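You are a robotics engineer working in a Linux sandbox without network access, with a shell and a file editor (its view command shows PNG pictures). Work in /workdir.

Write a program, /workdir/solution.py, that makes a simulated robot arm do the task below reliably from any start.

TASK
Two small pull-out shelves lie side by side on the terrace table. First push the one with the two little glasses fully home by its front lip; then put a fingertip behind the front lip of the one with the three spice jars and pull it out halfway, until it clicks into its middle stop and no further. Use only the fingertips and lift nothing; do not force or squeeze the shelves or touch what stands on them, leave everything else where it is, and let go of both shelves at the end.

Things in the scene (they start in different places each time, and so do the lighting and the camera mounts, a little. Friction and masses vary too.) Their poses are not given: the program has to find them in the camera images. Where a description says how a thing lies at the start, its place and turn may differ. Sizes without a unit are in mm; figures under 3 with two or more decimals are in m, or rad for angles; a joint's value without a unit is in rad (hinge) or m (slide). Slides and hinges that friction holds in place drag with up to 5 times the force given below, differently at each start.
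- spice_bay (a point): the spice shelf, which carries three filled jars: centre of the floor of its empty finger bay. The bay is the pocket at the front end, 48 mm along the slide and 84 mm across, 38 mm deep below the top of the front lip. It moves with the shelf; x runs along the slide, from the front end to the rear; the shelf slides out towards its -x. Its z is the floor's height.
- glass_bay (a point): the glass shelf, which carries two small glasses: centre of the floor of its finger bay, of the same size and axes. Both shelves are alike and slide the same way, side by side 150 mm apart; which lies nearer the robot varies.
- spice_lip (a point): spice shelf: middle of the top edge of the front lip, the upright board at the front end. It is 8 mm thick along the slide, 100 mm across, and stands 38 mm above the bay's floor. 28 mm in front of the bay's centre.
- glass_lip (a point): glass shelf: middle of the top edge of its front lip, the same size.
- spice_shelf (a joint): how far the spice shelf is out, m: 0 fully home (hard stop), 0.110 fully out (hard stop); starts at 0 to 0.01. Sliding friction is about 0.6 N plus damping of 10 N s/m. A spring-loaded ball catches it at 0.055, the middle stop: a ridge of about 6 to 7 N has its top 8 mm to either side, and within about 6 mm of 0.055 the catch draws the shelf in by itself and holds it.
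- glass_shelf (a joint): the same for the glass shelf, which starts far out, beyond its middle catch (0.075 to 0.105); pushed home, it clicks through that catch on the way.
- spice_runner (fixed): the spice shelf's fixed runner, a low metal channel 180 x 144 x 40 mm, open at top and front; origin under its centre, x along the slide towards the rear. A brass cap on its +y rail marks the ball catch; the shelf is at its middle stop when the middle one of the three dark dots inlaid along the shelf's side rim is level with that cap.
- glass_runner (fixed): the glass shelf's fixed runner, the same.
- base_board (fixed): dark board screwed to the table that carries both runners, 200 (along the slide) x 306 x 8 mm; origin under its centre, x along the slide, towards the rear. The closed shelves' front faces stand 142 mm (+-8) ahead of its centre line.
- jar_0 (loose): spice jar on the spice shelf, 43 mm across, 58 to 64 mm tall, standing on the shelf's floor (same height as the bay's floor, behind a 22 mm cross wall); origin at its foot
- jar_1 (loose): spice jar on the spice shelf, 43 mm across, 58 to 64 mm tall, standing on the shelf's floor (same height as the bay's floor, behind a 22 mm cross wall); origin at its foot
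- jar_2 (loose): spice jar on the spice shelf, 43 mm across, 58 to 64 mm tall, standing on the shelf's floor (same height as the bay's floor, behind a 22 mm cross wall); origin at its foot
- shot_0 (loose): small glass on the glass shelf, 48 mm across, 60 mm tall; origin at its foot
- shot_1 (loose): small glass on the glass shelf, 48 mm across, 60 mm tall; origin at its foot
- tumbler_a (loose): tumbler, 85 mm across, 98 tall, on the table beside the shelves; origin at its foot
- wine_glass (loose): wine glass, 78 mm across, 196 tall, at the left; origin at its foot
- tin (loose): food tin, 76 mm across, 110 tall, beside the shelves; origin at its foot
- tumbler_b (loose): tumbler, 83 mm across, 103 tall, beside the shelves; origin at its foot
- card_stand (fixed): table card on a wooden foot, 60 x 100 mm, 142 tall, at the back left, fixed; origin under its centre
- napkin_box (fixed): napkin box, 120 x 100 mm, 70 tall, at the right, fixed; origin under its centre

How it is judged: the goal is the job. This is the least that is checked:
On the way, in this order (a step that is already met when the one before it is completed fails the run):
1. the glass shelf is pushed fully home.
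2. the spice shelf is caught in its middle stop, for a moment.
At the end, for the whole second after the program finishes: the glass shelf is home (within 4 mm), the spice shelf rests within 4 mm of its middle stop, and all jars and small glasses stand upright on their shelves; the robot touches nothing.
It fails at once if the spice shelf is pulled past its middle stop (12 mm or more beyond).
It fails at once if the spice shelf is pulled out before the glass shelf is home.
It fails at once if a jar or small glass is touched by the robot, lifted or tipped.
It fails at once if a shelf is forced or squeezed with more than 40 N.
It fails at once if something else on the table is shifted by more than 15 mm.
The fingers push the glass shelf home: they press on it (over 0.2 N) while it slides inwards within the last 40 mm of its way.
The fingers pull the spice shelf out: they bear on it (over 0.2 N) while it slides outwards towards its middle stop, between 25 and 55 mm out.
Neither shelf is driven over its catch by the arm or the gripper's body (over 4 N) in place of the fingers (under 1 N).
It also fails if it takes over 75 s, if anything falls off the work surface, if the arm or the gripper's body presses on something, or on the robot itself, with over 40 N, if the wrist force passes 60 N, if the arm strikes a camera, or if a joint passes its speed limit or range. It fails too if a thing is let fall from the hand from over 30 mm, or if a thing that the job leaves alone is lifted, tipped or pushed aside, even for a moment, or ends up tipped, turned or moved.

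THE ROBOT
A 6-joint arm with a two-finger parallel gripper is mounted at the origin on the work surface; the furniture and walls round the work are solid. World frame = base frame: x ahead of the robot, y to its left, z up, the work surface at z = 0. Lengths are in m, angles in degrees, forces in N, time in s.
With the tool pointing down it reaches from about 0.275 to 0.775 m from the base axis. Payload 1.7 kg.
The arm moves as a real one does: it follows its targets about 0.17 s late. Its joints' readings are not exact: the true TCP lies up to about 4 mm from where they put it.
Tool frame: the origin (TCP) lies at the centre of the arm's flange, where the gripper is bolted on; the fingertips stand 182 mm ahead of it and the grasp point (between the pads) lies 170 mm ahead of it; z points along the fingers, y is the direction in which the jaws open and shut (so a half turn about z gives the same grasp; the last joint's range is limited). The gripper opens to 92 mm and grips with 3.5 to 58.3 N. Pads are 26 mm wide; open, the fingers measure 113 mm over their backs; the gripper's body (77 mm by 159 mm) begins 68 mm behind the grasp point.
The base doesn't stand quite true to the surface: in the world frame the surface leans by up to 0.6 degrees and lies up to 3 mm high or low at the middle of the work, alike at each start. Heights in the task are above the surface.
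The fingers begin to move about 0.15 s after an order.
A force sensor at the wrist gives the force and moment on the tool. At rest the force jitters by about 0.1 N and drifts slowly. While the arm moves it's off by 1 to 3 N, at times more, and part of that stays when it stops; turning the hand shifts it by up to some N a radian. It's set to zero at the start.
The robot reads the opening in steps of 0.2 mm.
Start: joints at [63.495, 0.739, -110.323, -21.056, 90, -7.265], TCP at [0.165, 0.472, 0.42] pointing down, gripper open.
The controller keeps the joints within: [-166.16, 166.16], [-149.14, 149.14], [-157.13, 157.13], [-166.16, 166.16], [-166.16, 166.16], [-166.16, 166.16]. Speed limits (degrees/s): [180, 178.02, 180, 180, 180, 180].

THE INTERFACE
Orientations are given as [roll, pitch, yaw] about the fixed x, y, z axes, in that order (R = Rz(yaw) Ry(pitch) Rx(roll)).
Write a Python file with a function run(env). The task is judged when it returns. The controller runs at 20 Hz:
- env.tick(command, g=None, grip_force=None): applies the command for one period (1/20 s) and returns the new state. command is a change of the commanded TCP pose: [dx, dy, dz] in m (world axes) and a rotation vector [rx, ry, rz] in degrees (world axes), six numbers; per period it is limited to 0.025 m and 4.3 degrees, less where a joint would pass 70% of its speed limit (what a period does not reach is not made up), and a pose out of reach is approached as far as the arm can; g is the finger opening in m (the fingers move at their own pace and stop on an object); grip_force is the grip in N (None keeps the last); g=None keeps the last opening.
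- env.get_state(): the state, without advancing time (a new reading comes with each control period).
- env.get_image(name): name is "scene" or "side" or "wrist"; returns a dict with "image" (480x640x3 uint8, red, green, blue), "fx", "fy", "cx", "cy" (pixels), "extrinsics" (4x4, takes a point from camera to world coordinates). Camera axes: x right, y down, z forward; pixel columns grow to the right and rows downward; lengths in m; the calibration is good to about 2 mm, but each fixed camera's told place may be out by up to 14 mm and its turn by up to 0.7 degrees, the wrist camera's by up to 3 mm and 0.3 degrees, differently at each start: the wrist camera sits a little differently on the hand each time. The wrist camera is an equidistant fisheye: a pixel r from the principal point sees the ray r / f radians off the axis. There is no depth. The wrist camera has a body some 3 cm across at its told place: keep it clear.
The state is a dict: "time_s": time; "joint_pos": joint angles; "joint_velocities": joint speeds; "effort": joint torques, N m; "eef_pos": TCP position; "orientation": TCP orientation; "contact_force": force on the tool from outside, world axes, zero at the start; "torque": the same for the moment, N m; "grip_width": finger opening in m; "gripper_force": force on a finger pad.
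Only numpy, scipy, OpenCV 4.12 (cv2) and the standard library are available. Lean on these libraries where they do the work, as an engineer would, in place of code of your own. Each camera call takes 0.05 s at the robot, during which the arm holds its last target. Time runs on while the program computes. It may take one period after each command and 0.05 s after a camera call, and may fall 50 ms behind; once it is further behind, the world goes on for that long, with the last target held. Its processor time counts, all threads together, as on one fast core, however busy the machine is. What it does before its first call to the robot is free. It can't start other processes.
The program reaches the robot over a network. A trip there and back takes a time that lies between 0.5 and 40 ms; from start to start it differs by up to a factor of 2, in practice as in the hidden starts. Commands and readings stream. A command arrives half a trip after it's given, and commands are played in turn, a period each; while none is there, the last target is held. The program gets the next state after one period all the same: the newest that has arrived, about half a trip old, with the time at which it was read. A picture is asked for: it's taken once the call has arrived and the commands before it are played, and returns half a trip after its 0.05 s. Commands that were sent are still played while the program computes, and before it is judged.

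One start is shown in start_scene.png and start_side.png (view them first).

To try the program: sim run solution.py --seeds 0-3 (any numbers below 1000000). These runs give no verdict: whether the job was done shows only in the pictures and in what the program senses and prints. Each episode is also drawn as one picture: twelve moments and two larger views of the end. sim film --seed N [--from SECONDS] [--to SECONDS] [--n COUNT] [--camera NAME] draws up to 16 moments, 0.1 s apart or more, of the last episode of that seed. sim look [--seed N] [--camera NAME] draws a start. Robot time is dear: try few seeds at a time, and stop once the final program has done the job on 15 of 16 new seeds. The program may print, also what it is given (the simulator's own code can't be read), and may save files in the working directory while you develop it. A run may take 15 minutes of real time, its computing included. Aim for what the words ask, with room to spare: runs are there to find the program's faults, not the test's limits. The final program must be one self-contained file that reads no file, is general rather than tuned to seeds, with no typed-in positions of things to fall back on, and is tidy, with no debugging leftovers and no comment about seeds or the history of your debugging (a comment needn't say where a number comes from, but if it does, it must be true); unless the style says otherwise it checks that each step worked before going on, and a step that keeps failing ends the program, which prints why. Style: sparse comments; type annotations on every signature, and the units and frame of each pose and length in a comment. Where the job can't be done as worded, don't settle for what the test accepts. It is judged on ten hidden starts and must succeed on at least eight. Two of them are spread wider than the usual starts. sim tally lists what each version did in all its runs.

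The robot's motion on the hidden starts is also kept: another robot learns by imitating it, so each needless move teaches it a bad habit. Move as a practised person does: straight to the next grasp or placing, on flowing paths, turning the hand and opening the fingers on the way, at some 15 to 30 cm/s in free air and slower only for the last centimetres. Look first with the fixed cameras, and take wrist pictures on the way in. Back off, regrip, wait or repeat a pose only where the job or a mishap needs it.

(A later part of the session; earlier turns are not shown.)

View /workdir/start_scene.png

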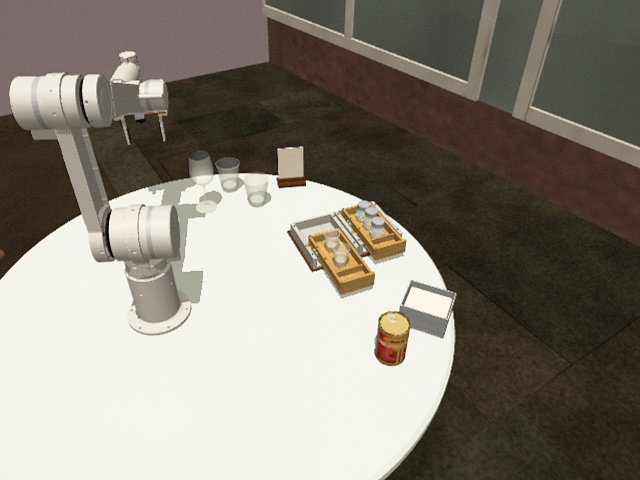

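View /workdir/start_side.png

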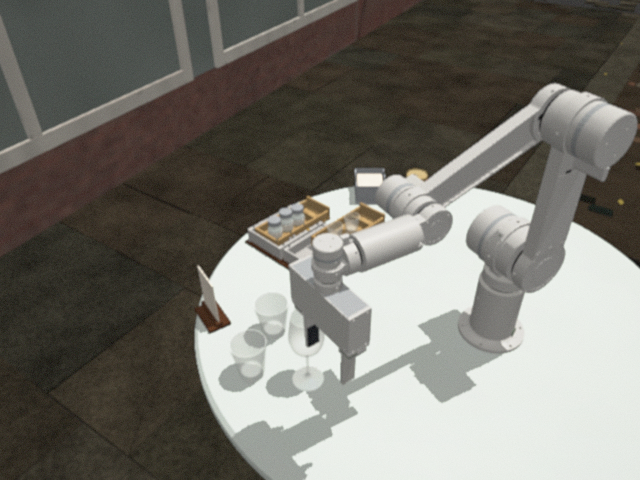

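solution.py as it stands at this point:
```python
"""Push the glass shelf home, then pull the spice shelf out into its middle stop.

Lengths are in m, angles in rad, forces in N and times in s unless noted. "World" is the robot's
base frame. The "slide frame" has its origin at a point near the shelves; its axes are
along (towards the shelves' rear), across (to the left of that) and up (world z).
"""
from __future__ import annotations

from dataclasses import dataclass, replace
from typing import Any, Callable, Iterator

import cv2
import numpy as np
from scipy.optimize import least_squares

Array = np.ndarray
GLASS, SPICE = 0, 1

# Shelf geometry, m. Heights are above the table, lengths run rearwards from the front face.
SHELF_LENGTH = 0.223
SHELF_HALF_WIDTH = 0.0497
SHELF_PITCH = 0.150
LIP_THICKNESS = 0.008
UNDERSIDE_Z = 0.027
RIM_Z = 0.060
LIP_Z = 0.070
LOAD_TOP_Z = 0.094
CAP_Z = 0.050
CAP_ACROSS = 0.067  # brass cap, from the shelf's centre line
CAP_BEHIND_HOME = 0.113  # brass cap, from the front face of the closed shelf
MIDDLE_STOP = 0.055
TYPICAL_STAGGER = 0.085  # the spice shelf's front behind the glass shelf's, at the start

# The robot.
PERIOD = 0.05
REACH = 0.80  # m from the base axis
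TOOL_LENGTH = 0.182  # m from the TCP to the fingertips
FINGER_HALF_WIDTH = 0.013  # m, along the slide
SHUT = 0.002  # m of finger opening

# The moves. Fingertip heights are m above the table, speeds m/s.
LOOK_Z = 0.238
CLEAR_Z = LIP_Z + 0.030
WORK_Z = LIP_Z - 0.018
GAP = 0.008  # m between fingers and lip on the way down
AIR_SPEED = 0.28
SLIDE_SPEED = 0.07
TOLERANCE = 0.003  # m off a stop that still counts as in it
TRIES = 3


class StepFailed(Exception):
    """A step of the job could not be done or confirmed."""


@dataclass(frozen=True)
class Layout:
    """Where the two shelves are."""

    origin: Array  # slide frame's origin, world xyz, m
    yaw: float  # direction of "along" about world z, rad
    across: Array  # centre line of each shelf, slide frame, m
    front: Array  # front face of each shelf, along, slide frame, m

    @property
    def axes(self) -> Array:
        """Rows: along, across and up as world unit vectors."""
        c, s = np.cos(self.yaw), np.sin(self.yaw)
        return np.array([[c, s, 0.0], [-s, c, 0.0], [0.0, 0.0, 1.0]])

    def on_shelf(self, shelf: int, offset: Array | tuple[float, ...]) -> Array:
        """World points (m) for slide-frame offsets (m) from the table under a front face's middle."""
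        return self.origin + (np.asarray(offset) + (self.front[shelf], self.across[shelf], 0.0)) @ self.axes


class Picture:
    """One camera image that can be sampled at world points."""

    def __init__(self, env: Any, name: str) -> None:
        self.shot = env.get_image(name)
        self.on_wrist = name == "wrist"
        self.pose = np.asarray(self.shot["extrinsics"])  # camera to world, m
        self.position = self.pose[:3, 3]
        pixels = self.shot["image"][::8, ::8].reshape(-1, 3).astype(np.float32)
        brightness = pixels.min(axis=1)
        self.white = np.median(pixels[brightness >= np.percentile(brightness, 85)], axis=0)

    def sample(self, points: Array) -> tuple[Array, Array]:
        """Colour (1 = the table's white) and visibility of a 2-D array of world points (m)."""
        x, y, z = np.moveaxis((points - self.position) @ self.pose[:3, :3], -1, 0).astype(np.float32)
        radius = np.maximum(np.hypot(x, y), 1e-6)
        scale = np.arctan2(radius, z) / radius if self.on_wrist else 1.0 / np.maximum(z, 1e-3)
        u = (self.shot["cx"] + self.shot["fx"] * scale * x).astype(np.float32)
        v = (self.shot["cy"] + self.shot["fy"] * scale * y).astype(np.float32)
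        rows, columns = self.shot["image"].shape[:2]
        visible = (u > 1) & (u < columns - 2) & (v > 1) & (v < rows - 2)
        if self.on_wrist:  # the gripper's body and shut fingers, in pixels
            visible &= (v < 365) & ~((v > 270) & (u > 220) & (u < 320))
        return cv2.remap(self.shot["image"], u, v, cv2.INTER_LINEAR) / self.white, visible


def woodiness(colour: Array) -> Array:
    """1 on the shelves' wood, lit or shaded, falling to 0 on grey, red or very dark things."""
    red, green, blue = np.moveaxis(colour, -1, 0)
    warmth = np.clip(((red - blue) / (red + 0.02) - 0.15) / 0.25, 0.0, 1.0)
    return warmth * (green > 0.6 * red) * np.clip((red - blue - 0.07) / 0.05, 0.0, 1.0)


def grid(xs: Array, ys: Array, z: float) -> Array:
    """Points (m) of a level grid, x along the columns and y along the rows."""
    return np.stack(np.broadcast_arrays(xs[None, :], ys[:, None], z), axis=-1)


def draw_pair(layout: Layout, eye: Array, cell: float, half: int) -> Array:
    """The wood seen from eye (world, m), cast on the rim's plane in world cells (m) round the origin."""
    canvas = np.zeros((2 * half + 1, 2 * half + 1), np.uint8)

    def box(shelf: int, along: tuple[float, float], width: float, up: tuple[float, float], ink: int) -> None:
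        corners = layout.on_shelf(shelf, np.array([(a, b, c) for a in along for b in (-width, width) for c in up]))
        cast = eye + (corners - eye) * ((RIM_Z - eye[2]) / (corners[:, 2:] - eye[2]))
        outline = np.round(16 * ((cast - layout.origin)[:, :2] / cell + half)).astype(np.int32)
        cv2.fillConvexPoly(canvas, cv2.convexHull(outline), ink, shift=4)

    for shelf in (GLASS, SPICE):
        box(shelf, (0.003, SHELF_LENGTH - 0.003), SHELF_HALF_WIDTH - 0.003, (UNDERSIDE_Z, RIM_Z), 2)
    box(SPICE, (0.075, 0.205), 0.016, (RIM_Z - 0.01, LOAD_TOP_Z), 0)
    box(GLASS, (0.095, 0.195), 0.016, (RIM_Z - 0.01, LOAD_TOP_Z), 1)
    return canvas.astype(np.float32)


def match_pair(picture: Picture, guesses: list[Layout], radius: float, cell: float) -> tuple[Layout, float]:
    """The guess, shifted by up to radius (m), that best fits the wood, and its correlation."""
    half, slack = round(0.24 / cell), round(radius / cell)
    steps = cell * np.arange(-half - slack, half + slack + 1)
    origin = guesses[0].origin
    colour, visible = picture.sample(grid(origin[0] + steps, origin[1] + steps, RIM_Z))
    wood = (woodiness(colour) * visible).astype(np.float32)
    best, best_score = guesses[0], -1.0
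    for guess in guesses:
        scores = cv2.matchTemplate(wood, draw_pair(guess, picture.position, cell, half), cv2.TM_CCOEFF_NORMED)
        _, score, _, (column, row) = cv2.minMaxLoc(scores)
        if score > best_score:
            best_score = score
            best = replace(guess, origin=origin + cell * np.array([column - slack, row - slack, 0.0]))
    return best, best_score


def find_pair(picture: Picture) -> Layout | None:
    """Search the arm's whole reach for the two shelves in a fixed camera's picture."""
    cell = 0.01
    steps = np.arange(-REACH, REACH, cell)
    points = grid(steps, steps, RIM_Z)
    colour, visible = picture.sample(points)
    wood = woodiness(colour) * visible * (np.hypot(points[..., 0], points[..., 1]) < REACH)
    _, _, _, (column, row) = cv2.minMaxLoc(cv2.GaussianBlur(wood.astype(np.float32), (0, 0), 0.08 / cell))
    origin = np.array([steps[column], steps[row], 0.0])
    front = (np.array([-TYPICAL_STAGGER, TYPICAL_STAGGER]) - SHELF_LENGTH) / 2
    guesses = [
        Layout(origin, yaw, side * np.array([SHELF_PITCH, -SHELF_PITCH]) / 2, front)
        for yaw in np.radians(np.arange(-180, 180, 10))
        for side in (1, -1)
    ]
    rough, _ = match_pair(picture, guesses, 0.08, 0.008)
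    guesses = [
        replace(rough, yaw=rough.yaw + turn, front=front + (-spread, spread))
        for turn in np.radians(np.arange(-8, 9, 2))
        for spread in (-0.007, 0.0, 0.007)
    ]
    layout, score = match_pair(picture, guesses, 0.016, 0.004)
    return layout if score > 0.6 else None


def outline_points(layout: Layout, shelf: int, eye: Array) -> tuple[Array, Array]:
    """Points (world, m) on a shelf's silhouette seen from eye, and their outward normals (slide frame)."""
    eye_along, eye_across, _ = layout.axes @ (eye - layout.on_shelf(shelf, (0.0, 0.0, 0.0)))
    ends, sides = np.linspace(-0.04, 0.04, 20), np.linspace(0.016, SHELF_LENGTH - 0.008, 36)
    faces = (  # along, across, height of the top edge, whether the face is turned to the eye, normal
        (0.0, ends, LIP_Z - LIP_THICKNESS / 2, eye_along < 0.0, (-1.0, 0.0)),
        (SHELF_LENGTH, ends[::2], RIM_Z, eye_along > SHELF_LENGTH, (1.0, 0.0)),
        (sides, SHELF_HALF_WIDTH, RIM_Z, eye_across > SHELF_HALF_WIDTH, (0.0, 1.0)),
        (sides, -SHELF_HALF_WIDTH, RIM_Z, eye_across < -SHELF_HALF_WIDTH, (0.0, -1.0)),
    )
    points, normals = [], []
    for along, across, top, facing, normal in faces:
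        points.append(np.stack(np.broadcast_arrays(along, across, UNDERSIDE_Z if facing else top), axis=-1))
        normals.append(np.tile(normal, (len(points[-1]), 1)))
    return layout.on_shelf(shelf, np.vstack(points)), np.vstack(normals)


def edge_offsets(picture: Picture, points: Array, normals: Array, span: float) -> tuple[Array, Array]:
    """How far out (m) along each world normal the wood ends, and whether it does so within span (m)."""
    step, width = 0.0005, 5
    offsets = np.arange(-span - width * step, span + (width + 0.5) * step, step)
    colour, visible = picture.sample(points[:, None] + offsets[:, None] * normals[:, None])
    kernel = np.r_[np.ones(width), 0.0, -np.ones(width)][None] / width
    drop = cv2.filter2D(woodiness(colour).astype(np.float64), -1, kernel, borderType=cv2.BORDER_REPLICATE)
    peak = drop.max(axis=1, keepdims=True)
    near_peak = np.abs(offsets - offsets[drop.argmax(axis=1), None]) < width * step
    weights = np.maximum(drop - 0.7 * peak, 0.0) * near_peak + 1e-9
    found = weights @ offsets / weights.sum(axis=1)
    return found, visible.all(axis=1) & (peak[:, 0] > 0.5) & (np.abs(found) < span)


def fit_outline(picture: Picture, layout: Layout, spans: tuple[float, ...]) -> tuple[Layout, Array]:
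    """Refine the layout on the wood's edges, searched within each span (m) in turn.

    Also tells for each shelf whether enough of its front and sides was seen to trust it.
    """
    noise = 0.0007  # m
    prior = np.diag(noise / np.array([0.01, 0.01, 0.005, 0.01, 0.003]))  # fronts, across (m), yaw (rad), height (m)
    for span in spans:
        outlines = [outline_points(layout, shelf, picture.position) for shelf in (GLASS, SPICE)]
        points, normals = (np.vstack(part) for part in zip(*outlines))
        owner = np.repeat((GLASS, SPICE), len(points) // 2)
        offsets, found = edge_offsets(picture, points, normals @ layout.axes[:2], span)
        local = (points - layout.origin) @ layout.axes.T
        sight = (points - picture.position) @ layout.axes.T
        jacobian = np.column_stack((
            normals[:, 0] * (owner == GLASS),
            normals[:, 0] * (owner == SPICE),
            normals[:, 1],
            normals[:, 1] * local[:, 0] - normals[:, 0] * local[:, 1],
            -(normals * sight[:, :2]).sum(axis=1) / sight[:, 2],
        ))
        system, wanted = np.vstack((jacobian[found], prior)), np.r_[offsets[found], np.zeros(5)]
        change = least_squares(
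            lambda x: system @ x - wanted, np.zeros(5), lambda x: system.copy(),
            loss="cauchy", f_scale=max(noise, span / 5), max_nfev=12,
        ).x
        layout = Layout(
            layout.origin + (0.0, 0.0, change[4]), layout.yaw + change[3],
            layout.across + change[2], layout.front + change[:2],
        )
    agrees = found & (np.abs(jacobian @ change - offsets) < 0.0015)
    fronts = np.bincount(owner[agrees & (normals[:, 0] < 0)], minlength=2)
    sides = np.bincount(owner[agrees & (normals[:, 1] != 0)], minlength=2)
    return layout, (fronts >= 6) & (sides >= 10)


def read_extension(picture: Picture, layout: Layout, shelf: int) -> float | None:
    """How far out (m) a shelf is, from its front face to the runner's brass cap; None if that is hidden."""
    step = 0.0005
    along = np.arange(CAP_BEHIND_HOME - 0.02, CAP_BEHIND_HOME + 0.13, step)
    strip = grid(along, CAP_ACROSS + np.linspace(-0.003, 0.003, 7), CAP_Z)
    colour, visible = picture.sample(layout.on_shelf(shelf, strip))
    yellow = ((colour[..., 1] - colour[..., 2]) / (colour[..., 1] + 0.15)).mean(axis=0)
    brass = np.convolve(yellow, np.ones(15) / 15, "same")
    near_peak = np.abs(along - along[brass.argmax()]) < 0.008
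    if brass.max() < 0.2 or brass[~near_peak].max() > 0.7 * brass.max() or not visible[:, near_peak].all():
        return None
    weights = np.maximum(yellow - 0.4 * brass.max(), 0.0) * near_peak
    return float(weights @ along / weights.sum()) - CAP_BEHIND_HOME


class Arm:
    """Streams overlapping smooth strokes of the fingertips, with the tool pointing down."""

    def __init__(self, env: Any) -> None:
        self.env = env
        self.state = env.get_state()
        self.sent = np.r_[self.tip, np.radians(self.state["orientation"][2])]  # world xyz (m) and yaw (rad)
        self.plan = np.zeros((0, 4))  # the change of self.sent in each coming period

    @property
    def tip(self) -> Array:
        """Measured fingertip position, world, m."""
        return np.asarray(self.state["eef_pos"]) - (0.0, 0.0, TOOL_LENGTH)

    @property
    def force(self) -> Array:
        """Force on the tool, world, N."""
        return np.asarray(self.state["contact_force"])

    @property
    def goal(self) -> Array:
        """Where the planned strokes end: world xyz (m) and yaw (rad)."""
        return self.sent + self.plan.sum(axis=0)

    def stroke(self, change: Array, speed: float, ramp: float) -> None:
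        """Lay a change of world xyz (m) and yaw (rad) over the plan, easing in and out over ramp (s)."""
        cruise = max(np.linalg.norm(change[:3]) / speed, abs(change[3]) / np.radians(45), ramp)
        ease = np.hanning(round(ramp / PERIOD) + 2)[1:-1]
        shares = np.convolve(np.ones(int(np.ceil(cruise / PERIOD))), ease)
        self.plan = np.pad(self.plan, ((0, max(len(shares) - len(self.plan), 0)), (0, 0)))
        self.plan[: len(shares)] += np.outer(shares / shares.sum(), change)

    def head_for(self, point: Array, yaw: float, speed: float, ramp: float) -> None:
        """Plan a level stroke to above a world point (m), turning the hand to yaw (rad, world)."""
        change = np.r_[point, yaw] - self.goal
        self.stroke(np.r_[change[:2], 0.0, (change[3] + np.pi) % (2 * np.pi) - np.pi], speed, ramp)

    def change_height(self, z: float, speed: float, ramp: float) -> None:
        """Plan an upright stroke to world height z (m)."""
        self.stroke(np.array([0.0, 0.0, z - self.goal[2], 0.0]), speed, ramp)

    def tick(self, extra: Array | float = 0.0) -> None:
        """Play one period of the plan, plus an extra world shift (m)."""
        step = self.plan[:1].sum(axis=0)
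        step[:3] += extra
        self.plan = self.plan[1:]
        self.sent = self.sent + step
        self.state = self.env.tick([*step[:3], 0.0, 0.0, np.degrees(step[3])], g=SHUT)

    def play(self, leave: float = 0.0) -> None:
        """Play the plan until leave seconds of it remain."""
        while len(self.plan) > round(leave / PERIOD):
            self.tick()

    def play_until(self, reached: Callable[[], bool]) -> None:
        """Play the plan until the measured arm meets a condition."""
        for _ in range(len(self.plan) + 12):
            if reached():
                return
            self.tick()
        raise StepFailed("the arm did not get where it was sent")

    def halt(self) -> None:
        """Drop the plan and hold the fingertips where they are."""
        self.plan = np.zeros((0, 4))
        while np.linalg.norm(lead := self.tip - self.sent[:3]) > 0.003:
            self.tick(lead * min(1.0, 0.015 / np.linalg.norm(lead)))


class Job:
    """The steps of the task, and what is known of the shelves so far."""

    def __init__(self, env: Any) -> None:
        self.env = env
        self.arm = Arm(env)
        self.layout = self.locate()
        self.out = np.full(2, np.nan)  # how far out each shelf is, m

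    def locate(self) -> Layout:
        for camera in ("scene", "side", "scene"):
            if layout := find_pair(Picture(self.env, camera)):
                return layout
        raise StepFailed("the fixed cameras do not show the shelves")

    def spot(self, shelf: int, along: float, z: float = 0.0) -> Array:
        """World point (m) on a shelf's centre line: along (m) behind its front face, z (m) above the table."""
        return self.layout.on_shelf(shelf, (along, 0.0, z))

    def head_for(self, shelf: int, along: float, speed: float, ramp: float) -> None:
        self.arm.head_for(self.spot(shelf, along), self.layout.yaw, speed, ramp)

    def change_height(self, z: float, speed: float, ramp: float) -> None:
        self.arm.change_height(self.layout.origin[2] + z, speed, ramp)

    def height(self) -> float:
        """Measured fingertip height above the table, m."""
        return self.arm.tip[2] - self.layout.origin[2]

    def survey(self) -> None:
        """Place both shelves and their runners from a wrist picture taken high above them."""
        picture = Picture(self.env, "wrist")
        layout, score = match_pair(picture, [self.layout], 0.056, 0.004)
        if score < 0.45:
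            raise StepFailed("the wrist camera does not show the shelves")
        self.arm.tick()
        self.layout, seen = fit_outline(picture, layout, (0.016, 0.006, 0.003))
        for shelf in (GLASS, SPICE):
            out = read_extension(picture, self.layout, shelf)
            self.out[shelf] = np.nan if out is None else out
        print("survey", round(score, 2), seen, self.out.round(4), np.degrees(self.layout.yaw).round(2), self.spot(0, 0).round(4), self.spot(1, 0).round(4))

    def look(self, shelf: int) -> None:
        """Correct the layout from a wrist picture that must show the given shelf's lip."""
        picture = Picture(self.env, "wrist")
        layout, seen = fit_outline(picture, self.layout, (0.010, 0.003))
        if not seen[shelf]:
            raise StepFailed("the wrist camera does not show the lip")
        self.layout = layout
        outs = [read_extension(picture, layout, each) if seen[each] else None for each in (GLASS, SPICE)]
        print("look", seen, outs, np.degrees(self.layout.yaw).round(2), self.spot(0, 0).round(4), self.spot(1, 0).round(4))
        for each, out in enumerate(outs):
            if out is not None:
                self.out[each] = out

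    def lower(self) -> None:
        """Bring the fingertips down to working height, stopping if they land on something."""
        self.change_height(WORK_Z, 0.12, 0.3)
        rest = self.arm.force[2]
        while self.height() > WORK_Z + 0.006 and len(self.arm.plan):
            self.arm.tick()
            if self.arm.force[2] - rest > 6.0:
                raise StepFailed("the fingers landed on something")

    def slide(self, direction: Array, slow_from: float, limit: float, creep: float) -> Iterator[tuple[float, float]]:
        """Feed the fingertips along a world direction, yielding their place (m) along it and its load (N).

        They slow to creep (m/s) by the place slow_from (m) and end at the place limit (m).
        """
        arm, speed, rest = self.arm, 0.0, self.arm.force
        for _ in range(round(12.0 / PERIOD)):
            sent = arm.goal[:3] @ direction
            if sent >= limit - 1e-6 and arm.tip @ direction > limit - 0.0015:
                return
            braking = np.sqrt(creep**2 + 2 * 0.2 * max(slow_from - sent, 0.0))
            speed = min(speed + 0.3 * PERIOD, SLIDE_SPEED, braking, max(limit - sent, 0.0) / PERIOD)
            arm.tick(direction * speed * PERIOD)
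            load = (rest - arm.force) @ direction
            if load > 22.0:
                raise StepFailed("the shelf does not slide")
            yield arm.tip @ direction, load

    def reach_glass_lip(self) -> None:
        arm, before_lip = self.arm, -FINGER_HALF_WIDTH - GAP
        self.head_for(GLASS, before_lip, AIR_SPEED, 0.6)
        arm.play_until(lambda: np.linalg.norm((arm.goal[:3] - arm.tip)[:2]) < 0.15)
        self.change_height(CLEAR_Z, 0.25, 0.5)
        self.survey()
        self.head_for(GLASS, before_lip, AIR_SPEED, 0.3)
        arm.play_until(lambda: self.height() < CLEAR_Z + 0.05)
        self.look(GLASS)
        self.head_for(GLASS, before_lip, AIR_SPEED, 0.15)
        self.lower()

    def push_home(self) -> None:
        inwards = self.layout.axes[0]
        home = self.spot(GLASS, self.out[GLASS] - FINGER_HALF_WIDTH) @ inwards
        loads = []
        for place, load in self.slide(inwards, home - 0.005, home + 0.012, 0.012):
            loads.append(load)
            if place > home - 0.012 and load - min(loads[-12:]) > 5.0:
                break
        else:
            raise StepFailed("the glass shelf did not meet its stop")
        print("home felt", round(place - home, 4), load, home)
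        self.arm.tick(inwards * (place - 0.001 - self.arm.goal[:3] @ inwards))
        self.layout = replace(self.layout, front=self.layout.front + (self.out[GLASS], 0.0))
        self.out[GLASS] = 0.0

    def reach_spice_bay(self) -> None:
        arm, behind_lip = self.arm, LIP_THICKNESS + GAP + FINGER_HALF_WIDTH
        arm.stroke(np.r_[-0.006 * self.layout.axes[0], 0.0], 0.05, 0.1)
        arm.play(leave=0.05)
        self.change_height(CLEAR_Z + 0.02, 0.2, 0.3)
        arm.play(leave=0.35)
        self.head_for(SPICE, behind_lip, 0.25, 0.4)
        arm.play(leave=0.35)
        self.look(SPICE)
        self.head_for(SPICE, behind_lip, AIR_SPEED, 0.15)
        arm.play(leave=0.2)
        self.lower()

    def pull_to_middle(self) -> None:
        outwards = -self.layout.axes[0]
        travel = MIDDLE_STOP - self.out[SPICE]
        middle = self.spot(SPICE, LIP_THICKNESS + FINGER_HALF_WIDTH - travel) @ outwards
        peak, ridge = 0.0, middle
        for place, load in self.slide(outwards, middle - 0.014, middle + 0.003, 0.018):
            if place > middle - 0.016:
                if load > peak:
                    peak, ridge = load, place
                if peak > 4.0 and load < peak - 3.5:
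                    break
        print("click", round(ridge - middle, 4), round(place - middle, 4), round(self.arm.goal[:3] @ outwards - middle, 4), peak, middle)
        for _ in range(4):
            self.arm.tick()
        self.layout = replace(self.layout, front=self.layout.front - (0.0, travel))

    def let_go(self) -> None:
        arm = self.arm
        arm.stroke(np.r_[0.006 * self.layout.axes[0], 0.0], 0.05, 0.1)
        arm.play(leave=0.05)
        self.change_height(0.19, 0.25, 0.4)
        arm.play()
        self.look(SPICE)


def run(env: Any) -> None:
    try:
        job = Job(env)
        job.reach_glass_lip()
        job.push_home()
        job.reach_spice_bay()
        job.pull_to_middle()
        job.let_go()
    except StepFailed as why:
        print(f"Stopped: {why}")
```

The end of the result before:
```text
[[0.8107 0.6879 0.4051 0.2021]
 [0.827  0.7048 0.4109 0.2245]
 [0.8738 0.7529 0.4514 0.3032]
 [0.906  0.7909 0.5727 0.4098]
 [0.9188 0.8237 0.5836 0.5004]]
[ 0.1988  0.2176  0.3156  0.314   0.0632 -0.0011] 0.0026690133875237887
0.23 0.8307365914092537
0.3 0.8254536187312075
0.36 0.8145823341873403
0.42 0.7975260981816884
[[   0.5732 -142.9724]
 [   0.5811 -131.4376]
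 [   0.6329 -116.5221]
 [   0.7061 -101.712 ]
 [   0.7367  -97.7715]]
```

```bash
cd /workdir; cat > solution.py <<'E'
"""Push the glass shelf home, then pull the spice shelf out into its middle stop.

Lengths are in m, angles in rad, forces in N and times in s unless noted. "World" is the robot's
base frame. The "slide frame" has its origin on the table between the shelves; its axes are
along (towards the shelves' rear), across (to the left of that) and up (world z).
"""
from __future__ import annotations

from dataclasses import dataclass, replace
from typing import Any, Callable

import cv2
import numpy as np
from scipy.optimize import least_squares

Array = np.ndarray
GLASS, SPICE = 0, 1
NAMES = ("glass shelf", "spice shelf")

# The shelves, m, slide frame. Heights (_Z) are above the table.
SHELF_LENGTH = 0.223
SHELF_HALF_WIDTH = 0.0497
SHELF_PITCH = 0.150
LIP_THICKNESS = 0.008
UNDERSIDE_Z = 0.027
RIM_Z = 0.060
LIP_Z = 0.070
LOAD_TOP_Z = 0.094  # jars and glasses
CAP_Z = 0.050
CAP_ACROSS = 0.067  # brass cap, from the shelf's centre line
CAP_BEHIND_HOME = 0.113  # brass cap, from the front face of the closed shelf
MIDDLE_STOP = 0.055
CATCH_ONSET = 0.016  # the catch starts to resist this far before the middle stop
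TYPICAL_STAGGER = 0.085  # the spice shelf's front behind the glass shelf's, at the start

# The robot.
PERIOD = 0.05  # s
REACH = 0.80  # m from the base axis
TOOL_LENGTH = 0.182  # m from the TCP to the fingertips
FINGER_HALF_WIDTH = 0.013  # m along the slide
SHUT = 0.002  # m of finger opening

# The moves. Fingertip heights (_Z) are m above the table.
LOOK_Z = 0.238
LEAVE_Z = 0.150
CROSS_Z = 0.110
WORK_Z = LIP_Z - 0.018
GAP = 0.007  # m between fingers and lip on the way down and up
AIR_SPEED = 0.28  # m/s
SLIDE_SPEED = 0.07  # m/s
SLIDE_ACCELERATION = 0.25  # m/s^2
MAX_LOAD = 22.0  # N on a shelf
TOLERANCE = 0.003  # m off a stop that still counts as in it
TRIES = 3


class StepFailed(Exception):
    """A step of the job could not be done or confirmed."""


@dataclass(frozen=True)
class Layout:
    """Where the two shelves are."""

    origin: Array  # the slide frame's origin, world xyz, m
    yaw: float  # direction of "along" about world z, rad
    across: Array  # centre line of each shelf, slide frame, m
    front: Array  # front face of each shelf, along, slide frame, m

    @property
    def axes(self) -> Array:
        """Rows: along, across and up as world unit vectors."""
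        c, s = np.cos(self.yaw), np.sin(self.yaw)
        return np.array([[c, s, 0.0], [-s, c, 0.0], [0.0, 0.0, 1.0]])

    def on_shelf(self, shelf: int, offset: Array | tuple[float, ...]) -> Array:
        """World points (m) for slide-frame offsets (m) from the table under a front face's middle."""
        return self.origin + (np.asarray(offset) + (self.front[shelf], self.across[shelf], 0.0)) @ self.axes

    def slid(self, shelf: int, inwards: float) -> Layout:
        """This layout with one shelf moved inwards (m, along)."""
        return replace(self, front=self.front + inwards * np.eye(2)[shelf])


class Picture:
    """One camera image that can be sampled at world points."""

    def __init__(self, env: Any, name: str) -> None:
        self.shot = env.get_image(name)
        self.on_wrist = name == "wrist"
        self.pose = np.asarray(self.shot["extrinsics"])  # camera to world, m
        self.position = self.pose[:3, 3]  # world, m
        pixels = self.shot["image"][::8, ::8].reshape(-1, 3).astype(np.float32)
        brightness = pixels.min(axis=1)
        self.white = np.median(pixels[brightness >= np.percentile(brightness, 85)], axis=0)

    def sample(self, points: Array) -> tuple[Array, Array]:
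        """Colour (1 = the table's white) and visibility of a 2-D array of world points (m)."""
        x, y, z = np.moveaxis((points - self.position) @ self.pose[:3, :3], -1, 0).astype(np.float32)
        radius = np.maximum(np.hypot(x, y), 1e-6)
        scale = np.arctan2(radius, z) / radius if self.on_wrist else 1.0 / np.maximum(z, 1e-3)
        u = (self.shot["cx"] + self.shot["fx"] * scale * x).astype(np.float32)
        v = (self.shot["cy"] + self.shot["fy"] * scale * y).astype(np.float32)
        rows, columns = self.shot["image"].shape[:2]
        visible = (u > 1) & (u < columns - 2) & (v > 1) & (v < rows - 2)
        if self.on_wrist:  # the gripper's body and the shut fingers, in pixels
            visible &= (v < 365) & ~((v > 272) & (u > 383 - v / 2) & (u < 319))
        return cv2.remap(self.shot["image"], u, v, cv2.INTER_LINEAR) / self.white, visible


def woodiness(colour: Array) -> Array:
    """1 on the shelves' wood, lit or shaded, falling to 0 on grey, red or very dark things."""
    red, green, blue = np.moveaxis(colour, -1, 0)
    warmth = np.clip(((red - blue) / (red + 0.02) - 0.15) / 0.25, 0.0, 1.0)
    return warmth * (green > 0.6 * red) * np.clip((red - blue - 0.07) / 0.05, 0.0, 1.0)


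def grid(xs: Array, ys: Array, z: float) -> Array:
    """Points (m, in the frame of the inputs) of a level grid, x along the columns and y along the rows."""
    return np.stack(np.broadcast_arrays(xs[None, :], ys[:, None], z), axis=-1)


def draw_pair(layout: Layout, eye: Array, cell: float, half: int) -> Array:
    """The wood seen from eye (world, m), cast on the rims' plane in world cells (m) round the origin."""
    canvas = np.zeros((2 * half + 1, 2 * half + 1), np.uint8)

    def box(shelf: int, along: tuple[float, float], width: float, up: tuple[float, float], ink: int) -> None:
        """Draw a box with the given extents and half width (m, slide frame, from the front face)."""
        corners = layout.on_shelf(shelf, np.array([(a, b, c) for a in along for b in (-width, width) for c in up]))
        cast = eye + (corners - eye) * ((RIM_Z - eye[2]) / (corners[:, 2:] - eye[2]))
        outline = np.round(16 * ((cast - layout.origin)[:, :2] / cell + half)).astype(np.int32)
        cv2.fillConvexPoly(canvas, cv2.convexHull(outline), ink, shift=4)

    for each in (GLASS, SPICE):
        box(each, (0.003, SHELF_LENGTH - 0.003), SHELF_HALF_WIDTH - 0.003, (UNDERSIDE_Z, RIM_Z), 2)
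    # Jars hide the wood behind them; glasses only pale it.
    box(SPICE, (0.075, 0.205), 0.016, (RIM_Z - 0.01, LOAD_TOP_Z), 0)
    box(GLASS, (0.095, 0.195), 0.016, (RIM_Z - 0.01, LOAD_TOP_Z), 1)
    return canvas.astype(np.float32)


def match_pair(picture: Picture, guesses: list[Layout], radius: float, cell: float) -> tuple[Layout, float]:
    """The guess that, shifted by up to radius in steps of cell (m, world), best fits the wood; its correlation."""
    half, slack = round(0.24 / cell), round(radius / cell)
    steps = cell * np.arange(-half - slack, half + slack + 1)
    origin = guesses[0].origin
    colour, visible = picture.sample(grid(origin[0] + steps, origin[1] + steps, RIM_Z))
    wood = (woodiness(colour) * visible).astype(np.float32)
    best, best_score = guesses[0], -1.0
    for guess in guesses:
        scores = cv2.matchTemplate(wood, draw_pair(guess, picture.position, cell, half), cv2.TM_CCOEFF_NORMED)
        _, score, _, (column, row) = cv2.minMaxLoc(scores)
        if score > best_score:
            best_score = score
            best = replace(guess, origin=origin + cell * np.array([column - slack, row - slack, 0.0]))
    return best, best_score


def find_pair(picture: Picture) -> Layout | None:
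    """Search the arm's whole reach for the two shelves in a fixed camera's picture."""
    cell = 0.01  # m
    steps = np.arange(-REACH, REACH, cell)
    points = grid(steps, steps, RIM_Z)
    colour, visible = picture.sample(points)
    in_reach = np.hypot(points[..., 0], points[..., 1]) < REACH
    wood = woodiness(colour) * (colour[..., 0] - colour[..., 2]) * visible * in_reach
    _, _, _, (column, row) = cv2.minMaxLoc(cv2.GaussianBlur(wood.astype(np.float32), (0, 0), 0.08 / cell))
    origin = np.array([steps[column], steps[row], 0.0])
    front = (np.array([-TYPICAL_STAGGER, TYPICAL_STAGGER]) - SHELF_LENGTH) / 2
    guesses = [
        Layout(origin, yaw, side * np.array([SHELF_PITCH, -SHELF_PITCH]) / 2, front)
        for yaw in np.radians(np.arange(-180, 180, 10))
        for side in (1, -1)
    ]
    rough, _ = match_pair(picture, guesses, 0.12, 0.008)
    guesses = [
        replace(rough, yaw=rough.yaw + turn, front=front + (-spread, spread))
        for turn in np.radians(np.arange(-8, 9, 2))
        for spread in (-0.014, -0.007, 0.0, 0.007, 0.014)
    ]
    layout, score = match_pair(picture, guesses, 0.016, 0.004)
    return layout if score > 0.65 else None


def outline_points(layout: Layout, shelf: int, eye: Array) -> tuple[Array, Array]:
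    """Points (world, m) on a shelf's silhouette seen from eye (world, m); their outward normals (slide frame)."""
    eye_along, eye_across, _ = layout.axes @ (eye - layout.on_shelf(shelf, (0.0, 0.0, 0.0)))
    ends, sides = np.linspace(-0.043, 0.043, 24), np.linspace(0.016, SHELF_LENGTH - 0.008, 36)
    faces = (  # along, across, height of the top edge, whether the face is turned to the eye, normal
        (0.0, ends, LIP_Z - LIP_THICKNESS / 2, eye_along < 0.0, (-1.0, 0.0)),
        (SHELF_LENGTH, ends[::2], RIM_Z, eye_along > SHELF_LENGTH, (1.0, 0.0)),
        (sides, SHELF_HALF_WIDTH, RIM_Z, eye_across > SHELF_HALF_WIDTH, (0.0, 1.0)),
        (sides, -SHELF_HALF_WIDTH, RIM_Z, eye_across < -SHELF_HALF_WIDTH, (0.0, -1.0)),
    )
    points, normals = [], []
    for along, across, top, facing, normal in faces:
        points.append(np.stack(np.broadcast_arrays(along, across, UNDERSIDE_Z if facing else top), axis=-1))
        normals.append(np.tile(normal, (len(points[-1]), 1)))
    return layout.on_shelf(shelf, np.vstack(points)), np.vstack(normals)


def edge_offsets(picture: Picture, points: Array, normals: Array, span: float) -> tuple[Array, Array]:
    """How far (m) out from each point (world, m) the wood ends, and whether it does so within span (m)."""
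    step, width = 0.0005, 5  # m, samples
    offsets = np.arange(-span - width * step, span + (width + 0.5) * step, step)
    colour, visible = picture.sample(points[:, None] + offsets[:, None] * normals[:, None])
    kernel = np.r_[np.ones(width), 0.0, -np.ones(width)][None] / width
    drop = cv2.filter2D(woodiness(colour).astype(np.float64), -1, kernel, borderType=cv2.BORDER_REPLICATE)
    peak = drop.max(axis=1, keepdims=True)
    near_peak = np.abs(offsets - offsets[drop.argmax(axis=1), None]) < width * step
    weights = np.maximum(drop - 0.7 * peak, 0.0) * near_peak + 1e-9
    found = weights @ offsets / weights.sum(axis=1)
    return found, (visible | ~near_peak).all(axis=1) & (peak[:, 0] > 0.5) & (np.abs(found) < span)


def fit_outline(picture: Picture, layout: Layout, spans: tuple[float, ...]) -> tuple[Layout, Array]:
    """Refine the layout on the wood's edges, searched within each span (m) in turn.

    Also tells for each shelf whether enough of its ends and sides was seen to trust it.
    """
    noise = 0.0007  # m
    prior = np.diag(noise / np.array([0.01, 0.01, 0.01, 0.02, 0.002]))  # two fronts, across (m), yaw (rad), up (m)
    for span in spans:
        outlines = [outline_points(layout, shelf, picture.position) for shelf in (GLASS, SPICE)]
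        points, normals = (np.vstack(part) for part in zip(*outlines))
        owner = np.repeat((GLASS, SPICE), len(points) // 2)
        offsets, found = edge_offsets(picture, points, normals @ layout.axes[:2], span)
        local = (points - layout.origin) @ layout.axes.T
        sight = (points - picture.position) @ layout.axes.T
        jacobian = np.column_stack((
            normals[:, 0] * (owner == GLASS),
            normals[:, 0] * (owner == SPICE),
            normals[:, 1],
            normals[:, 1] * local[:, 0] - normals[:, 0] * local[:, 1],
            -(normals * sight[:, :2]).sum(axis=1) / sight[:, 2],
        ))
        system, wanted = np.vstack((jacobian[found], prior)), np.r_[offsets[found], np.zeros(5)]
        change = least_squares(
            lambda x: system @ x - wanted, np.zeros(5), lambda x: system.copy(),
            loss="soft_l1", f_scale=noise, x_scale=0.01, max_nfev=15,
        ).x
        layout = Layout(
            layout.origin + (0.0, 0.0, change[4]), layout.yaw + change[3],
            layout.across + change[2], layout.front + change[:2],
        )
    agrees = found & (np.abs(jacobian @ change - offsets) < 0.0015)
    ends = np.bincount(owner[agrees & (normals[:, 0] != 0)], minlength=2)
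    sides = np.bincount(owner[agrees & (normals[:, 1] != 0)], minlength=2)
    return layout, (ends >= 6) & (sides >= 10)


def read_extension(picture: Picture, layout: Layout, shelf: int) -> float:
    """How far out (m, along) a shelf is, told by the runner's brass cap; NaN if that is hidden."""
    along = np.arange(CAP_BEHIND_HOME - 0.02, CAP_BEHIND_HOME + 0.13, 0.0005)
    strip = grid(along, CAP_ACROSS + np.linspace(-0.003, 0.003, 7), CAP_Z)
    colour, visible = picture.sample(layout.on_shelf(shelf, strip))
    yellow = ((colour[..., 1] - colour[..., 2]) / (colour[..., 1] + 0.15)).mean(axis=0)
    brass = np.convolve(yellow, np.ones(15) / 15, "same")
    near_peak = np.abs(along - along[brass.argmax()]) < 0.008
    if brass.max() < 0.15 or brass[~near_peak].max() > 0.7 * brass.max() or not visible[:, near_peak].all():
        return np.nan
    weights = np.maximum(yellow - 0.4 * brass.max(), 0.0) * near_peak
    return float(weights @ along / weights.sum()) - CAP_BEHIND_HOME


def braking_speed(distance: float, final_speed: float) -> float:
    """The sliding speed (m/s) that can be eased to final_speed (m/s) within distance (m)."""
    return min(SLIDE_SPEED, np.sqrt(final_speed**2 + 2 * SLIDE_ACCELERATION * max(distance, 0.0)))


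class Arm:
    """Streams overlapping smooth strokes of the fingertips, with the tool pointing down."""

    def __init__(self, env: Any) -> None:
        self.env = env
        self.state = env.get_state()
        self.sent = np.r_[self.tip, np.radians(self.state["orientation"][2])]  # world xyz (m) and yaw (rad)
        self.plan = np.zeros((0, 4))  # the change of self.sent in each coming period
        self.feed_speed = 0.0  # m/s

    @property
    def tip(self) -> Array:
        """Measured fingertip position, world, m."""
        return np.asarray(self.state["eef_pos"]) - (0.0, 0.0, TOOL_LENGTH)

    @property
    def force(self) -> Array:
        """Force on the tool, world, N."""
        return np.asarray(self.state["contact_force"])

    @property
    def goal(self) -> Array:
        """Where the planned strokes end: world xyz (m) and yaw (rad)."""
        return self.sent + self.plan.sum(axis=0)

    def distance_to_go(self) -> float:
        """Level distance (m, world) from the measured fingertips to the goal."""
        return float(np.linalg.norm(self.goal[:2] - self.tip[:2]))

    def stroke(self, shift: Array, speed: float, ramp: float, turn: float = 0.0) -> None:
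        """Lay a world shift (m) and turn (rad) over the plan, at speed (m/s), easing in and out over ramp (s)."""
        cruise = max(np.linalg.norm(shift) / speed, abs(turn) / np.radians(45), ramp)
        ease = np.hanning(round(ramp / PERIOD) + 2)[1:-1]
        shares = np.convolve(np.ones(int(np.ceil(cruise / PERIOD))), ease)
        self.plan = np.pad(self.plan, ((0, max(len(shares) - len(self.plan), 0)), (0, 0)))
        self.plan[: len(shares)] += np.outer(shares / shares.sum(), np.r_[shift, turn])

    def tick(self, extra: Array | float = 0.0) -> None:
        """Play one period of the plan, plus an extra world shift (m)."""
        step = self.plan[:1].sum(axis=0)
        step[:3] += extra
        self.plan = self.plan[1:]
        self.sent = self.sent + step
        self.feed_speed = 0.0
        self.state = self.env.tick([*step[:3], 0.0, 0.0, np.degrees(step[3])], g=SHUT)

    def feed(self, direction: Array, speed: float) -> None:
        """Play one period while gathering up to speed (m/s) in a world direction."""
        speed = min(speed, self.feed_speed + SLIDE_ACCELERATION * PERIOD)
        self.tick(direction * speed * PERIOD)
        self.feed_speed = speed

    def play(self, leave: float = 0.0) -> None:
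        """Play the plan until leave (s) of it remains."""
        while len(self.plan) > round(leave / PERIOD):
            self.tick()

    def play_until(self, reached: Callable[[], bool]) -> None:
        """Play the plan until the measured arm meets a condition."""
        for _ in range(len(self.plan) + 12):
            if reached():
                return
            self.tick()
        raise StepFailed("the arm did not get where it was sent")

    def halt(self) -> None:
        """Drop the plan and take the target back to where the fingertips are."""
        self.plan = np.zeros((0, 4))
        back = self.tip - self.sent[:3]
        periods = 1 + int(np.linalg.norm(back) / 0.012)
        for _ in range(periods):
            self.tick(back / periods)


class Job:
    """The steps of the task, and what is known of the shelves so far."""

    def __init__(self, env: Any) -> None:
        self.env = env
        self.arm = Arm(env)
        self.layout = self.locate()
        self.out = np.full(2, np.nan)  # how far out each shelf is, m along the slide

    def locate(self) -> Layout:
        for camera in ("scene", "side", "scene"):
            if layout := find_pair(Picture(self.env, camera)):
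                return layout
        raise StepFailed("the fixed cameras do not show the shelves")

    def spot(self, shelf: int, along: float) -> Array:
        """World point (m) on the table under a shelf's centre line, along (m) behind its front face."""
        return self.layout.on_shelf(shelf, (along, 0.0, 0.0))

    def height(self) -> float:
        """Measured fingertip height above the table, m."""
        return self.arm.tip[2] - self.layout.origin[2]

    def head_for(self, point: Array, ramp: float) -> None:
        """Plan a level stroke to above a world point (m), squaring the hand to the slide; ramp in s."""
        change = np.r_[point, self.layout.yaw] - self.arm.goal
        self.arm.stroke(np.r_[change[:2], 0.0], AIR_SPEED, ramp, (change[3] + np.pi) % (2 * np.pi) - np.pi)

    def change_height(self, z: float, speed: float, ramp: float) -> None:
        """Plan an upright stroke to z (m above the table) at speed (m/s); ramp in s."""
        self.arm.stroke(np.array([0.0, 0.0, self.layout.origin[2] + z - self.arm.goal[2]]), speed, ramp)

    def measure(self, picture: Picture, guess: Layout, spans: tuple[float, ...], shelf: int) -> Array:
        """Fit a wrist picture that must show the given shelf; return the extensions (m) read in it."""
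        layout, seen = fit_outline(picture, guess, spans)
        if not seen[shelf]:
            raise StepFailed(f"the wrist camera does not show the {NAMES[shelf]}")
        read = np.array([read_extension(picture, layout, each) if seen[each] else np.nan for each in (GLASS, SPICE)])
        self.layout, self.out = layout, np.where(np.isnan(read), self.out, read)
        return read

    def survey(self, guesses: list[Layout]) -> None:
        """Place shelves and runners from a wrist picture taken high above them."""
        picture = Picture(self.env, "wrist")
        guess, score = match_pair(picture, guesses, 0.056, 0.004)
        if score < 0.5:
            raise StepFailed("the wrist camera does not show the shelves")
        self.arm.tick()
        if np.isnan(self.measure(picture, guess, (0.016, 0.006, 0.003), GLASS)[GLASS]):
            raise StepFailed("the glass shelf's brass cap is not in view")

    def look(self, shelf: int) -> Array:
        """Correct the layout from a close wrist picture; return the extensions (m) read in it."""
        return self.measure(Picture(self.env, "wrist"), self.layout, (0.010, 0.003), shelf)

    def descend(self) -> None:
        """Play the planned descent until it can blend into sliding, watching for a landing."""
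        rest = self.arm.force[2]
        while self.arm.sent[2] > self.arm.goal[2] + 0.002:
            self.arm.tick()
            if self.arm.force[2] - rest > 8.0:
                raise StepFailed("the fingers landed on something")

    def slide(self, direction: Array, speed: float, rest: Array) -> tuple[float, float]:
        """Feed for a period at speed (m/s); return place (m) and load (N over rest) in that world direction."""
        self.arm.feed(direction, speed)
        load = rest - self.arm.force
        if np.linalg.norm(load) > MAX_LOAD:
            raise StepFailed("the fingers are blocked")
        return self.arm.tip @ direction, load @ direction

    def lift_off(self, away: Array, z: float) -> None:
        """Ease off the lip in the world direction away and start rising to z (m above the table)."""
        self.arm.stroke(GAP * away, 0.06, 0.1)
        self.arm.play(leave=0.1)
        self.change_height(z, 0.22, 0.3)

    def reach_glass_lip(self) -> None:
        arm, before_lip = self.arm, -FINGER_HALF_WIDTH - GAP
        self.head_for(self.spot(GLASS, before_lip), 0.6)
        arm.play_until(lambda: arm.distance_to_go() < 0.15)
        self.survey([self.layout])
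        self.head_for(self.spot(GLASS, before_lip), 0.3)
        arm.play(leave=0.6)
        self.change_height(WORK_Z, 0.22, 0.6)
        arm.play_until(lambda: self.height() < 0.19)
        self.look(GLASS)
        self.head_for(self.spot(GLASS, before_lip), 0.15)
        self.change_height(WORK_Z, 0.1, 0.2)
        self.descend()

    def push_home(self) -> None:
        arm, inwards, rest = self.arm, self.layout.axes[0], self.arm.force
        home = self.spot(GLASS, self.out[GLASS] - FINGER_HALF_WIDTH) @ inwards  # fingertips' place, m inwards
        drag = np.inf  # N
        while (sent := arm.goal[:3] @ inwards) < home + 0.015:
            place, load = self.slide(inwards, braking_speed(home - 0.005 - sent, 0.012), rest)
            if place > home - 0.020:
                drag = min(drag, load)
            if place > home - 0.010 and load > drag + 5.0:
                break
        else:
            raise StepFailed("the glass shelf did not meet its stop")
        arm.halt()
        self.layout = self.layout.slid(GLASS, self.out[GLASS])
        self.out[GLASS] = 0.0
        self.lift_off(-inwards, CROSS_Z)
        arm.play(leave=0.35)

    def reach_spice_bay(self) -> None:
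        arm, behind_lip = self.arm, LIP_THICKNESS + GAP + FINGER_HALF_WIDTH
        self.head_for(self.spot(SPICE, behind_lip), 0.4)
        arm.play_until(lambda: arm.distance_to_go() < 0.10)
        self.look(SPICE)
        if not self.glass_is_home():
            raise StepFailed("the glass shelf is not home")
        if np.isnan(self.out[SPICE]):
            raise StepFailed("the spice shelf's brass cap is not in view")
        self.head_for(self.spot(SPICE, behind_lip), 0.15)
        arm.play(leave=0.25)
        self.change_height(WORK_Z, 0.16, 0.35)
        self.descend()

    def pull_to_middle(self) -> None:
        """Pull to just short of the middle stop, so that the catch draws the shelf off the fingers."""
        arm, outwards, rest = self.arm, -self.layout.axes[0], self.arm.force
        travel = MIDDLE_STOP - self.out[SPICE]
        middle = self.spot(SPICE, LIP_THICKNESS + FINGER_HALF_WIDTH - travel) @ outwards  # fingertips' place, m
        onset, end = middle - CATCH_ONSET, middle - 0.002  # m outwards
        loads, felt = [0.0], False
        while (to_go := end - arm.goal[:3] @ outwards) > 1e-5:
            speed = min(braking_speed(to_go - CATCH_ONSET, 0.025), braking_speed(to_go, 0.0), to_go / PERIOD)
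            place, load = self.slide(outwards, speed, rest)
            # The catch's sudden resistance places the stop better than the camera does.
            if not felt and abs(place - onset) < 0.007 and load > np.median(loads[-5:]) + 3.5:
                end, felt = place + CATCH_ONSET - 0.003, True
            loads.append(load)
        for _ in range(3):
            self.slide(outwards, 0.0, rest)
        self.layout = self.layout.slid(SPICE, -travel)
        self.out[SPICE] = np.nan
        self.lift_off(-outwards, LEAVE_Z)
        arm.play()
        if np.isnan(self.look(SPICE)[SPICE]):
            raise StepFailed("the spice shelf's brass cap is not in view")
        if not (self.glass_is_home() and self.spice_is_caught()):
            raise StepFailed(f"the shelves are {1000 * self.out[GLASS]:.0f} and {1000 * self.out[SPICE]:.0f} mm out")

    def glass_is_home(self) -> bool:
        return bool(self.out[GLASS] < TOLERANCE)

    def spice_is_caught(self) -> bool:
        return bool(abs(self.out[SPICE] - MIDDLE_STOP) < TOLERANCE)

    def withdraw(self) -> None:
        self.arm.halt()
        self.change_height(LOOK_Z, 0.22, 0.3)
        self.arm.play()

    def take_stock(self) -> None:
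        """After a mishap, survey the shelves again from a standstill above them."""
        self.head_for((self.spot(GLASS, 0.045) + self.spot(SPICE, 0.045)) / 2, 0.4)
        self.arm.play()
        self.arm.play_until(lambda: self.arm.distance_to_go() < 0.004)
        self.out[:] = np.nan
        self.survey([self.layout.slid(GLASS, shift) for shift in np.arange(-0.10, 0.11, 0.01)])

    def carry_on(self) -> None:
        """Do whatever is still to do."""
        if not self.glass_is_home():
            self.reach_glass_lip()
            self.push_home()
        if self.out[SPICE] > MIDDLE_STOP + TOLERANCE:
            raise StepFailed("the spice shelf is beyond its middle stop")
        if not self.spice_is_caught():
            self.reach_spice_bay()
            self.pull_to_middle()


def run(env: Any) -> None:
    try:
        job = Job(env)
    except StepFailed as why:
        print(f"Stopped: {why}.")
        return
    for attempt in range(1, TRIES + 1):
        try:
            if attempt > 1:
                job.take_stock()
            job.carry_on()
        except StepFailed as why:
            print(f"Try {attempt} failed: {why}.")
            job.withdraw()
        else:
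            print(f"Done: glass shelf {1000 * job.out[GLASS]:.1f} mm out, spice shelf {1000 * job.out[SPICE]:.1f} mm out.")
            return
    print(f"Stopped after {TRIES} failed tries.")
E
cat >> harness.txt <<'E'
_m=Job.measure
def _measure(self,p,g,sp,sh):
    r=_m(self,p,g,sp,sh)
    print(' t%.1f'%self.arm.state['time_s'],'read',(r*1e3).round(1),'yaw %.2f'%np.degrees(self.layout.yaw),(self.spot(0,0)*1e3).round(1),(self.spot(1,0)[:2]*1e3).round(1))
    return r
Job.measure=_measure
E
cat > t5.py <<'E'
exec(open('gap.py').read().split('ims=[]')[0])
import solution as S
bad=0
for k,d in al:
    a=S.find_pair(S.Picture(F(d),'scene'));b=find_pair(Picture(F(d),'scene'))
    if a is None or np.linalg.norm(a.on_shelf(0,(0,0,0))-b.on_shelf(0,(0,0,0)))>.015: print(k,'differs')
t=time.process_time();S.find_pair(S.Picture(F(d),'scene'));print(time.process_time()-t)
E
python3 t5.py; cat solution.py harness.txt > dev.py; sim run dev.py --seeds 1-4
```

```text
0.14438350200000016
seed 1: ran (11.95 s)
  peaks (forces smoothed over 0.04 s; joint_speed as a share of its limit): {'wrist_N': 16.38, 'joint_speed': 0.29}
  printed:
     t3.1 read [82.9  7. ] yaw 96.29 [ 526.7 -236.1    4. ] [ 667.1 -140.4]
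     t3.8 read [nan nan] yaw 96.17 [ 527.4 -237.     2.4] [ 667.9 -140.6]
     t7.5 read [-0.2  8.6] yaw 96.26 [ 518.2 -153.5    1.3] [ 667.8 -141.7]
     t10.6 read [-0.1 56.8] yaw 96.19 [ 5.176e+02 -1.531e+02  4.000e-01] [ 672.4 -189.1]
    Done: glass shelf -0.1 mm out, spice shelf 56.8 mm out.
    tag d047fa25
seed 2: ran (11.67 s)
  peaks (forces smoothed over 0.04 s; joint_speed as a share of its limit): {'wrist_N': 15.38, 'joint_speed': 0.29}
  printed:
     t2.6 read [85.7  5.5] yaw 83.28 [ 438.  -141.3    3.1] [595.9 -83.8]
     t3.4 read [nan nan] yaw 83.25 [ 439.  -142.     0.7] [596.9 -83.7]
     t7.3 read [-0.6  7.5] yaw 83.30 [ 4.485e+02 -5.450e+01 -1.000e-01] [596.  -84.5]
     t10.3 read [-0.  57.7] yaw 83.39 [448.1 -53.8  -2.1] [ 589.9 -133.2]
    Done: glass shelf -0.0 mm out, spice shelf 57.7 mm out.
    tag 0b714adb
seed 3: ran (12.02 s)
  peaks (forces smoothed over 0.04 s; joint_speed as a share of its limit): {'wrist_N': 16.36, 'joint_speed': 0.3}
  printed:
     t2.9 read [96.3  5.1] yaw 103.56 [ 526.8 -173.3    3.5] [648.8 -39.4]
     t3.7 read [nan nan] yaw 103.46 [ 527.8 -174.1    1.7] [649.9 -39.8]
     t7.6 read [-0.1  6.5] yaw 103.47 [504.6 -79.    1. ] [649.5 -40.1]
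     t10.6 read [ 0.2 56.8] yaw 103.56 [ 5.042e+02 -7.880e+01  2.000e-01] [660.8 -88.2]
    Done: glass shelf 0.2 mm out, spice shelf 56.8 mm out.
    tag 6f6062e5
seed 4: ran (12.22 s)
  peaks (forces smoothed over 0.04 s; joint_speed as a share of its limit): {'wrist_N': 15.03, 'joint_speed': 0.3}
  printed:
     t3.1 read [103.4   7. ] yaw 78.85 [ 452.6 -257.3    0.5] [ 619.3 -187. ]
     t3.8 read [nan nan] yaw 78.87 [ 4.528e+02 -2.582e+02 -4.000e-01] [ 619.7 -186.9]
     t7.8 read [-0.4  8.4] yaw 78.95 [ 472.6 -155.4   -1.4] [ 619.  -188.1]
     t10.8 read [ 0.1 57.2] yaw 79.05 [ 472.1 -155.1   -2.9] [ 609.4 -235.1]
    Done: glass shelf 0.1 mm out, spice shelf 57.2 mm out.
    tag deeeaa66
seed 1 drawn, picture: /workdir/pics/film_18_1.png
seed 2 drawn, picture: /workdir/pics/film_18_2.png
seed 3 drawn, picture: /workdir/pics/film_18_3.png
seed 4 drawn, picture: /workdir/pics/film_18_4.png
4 run
```

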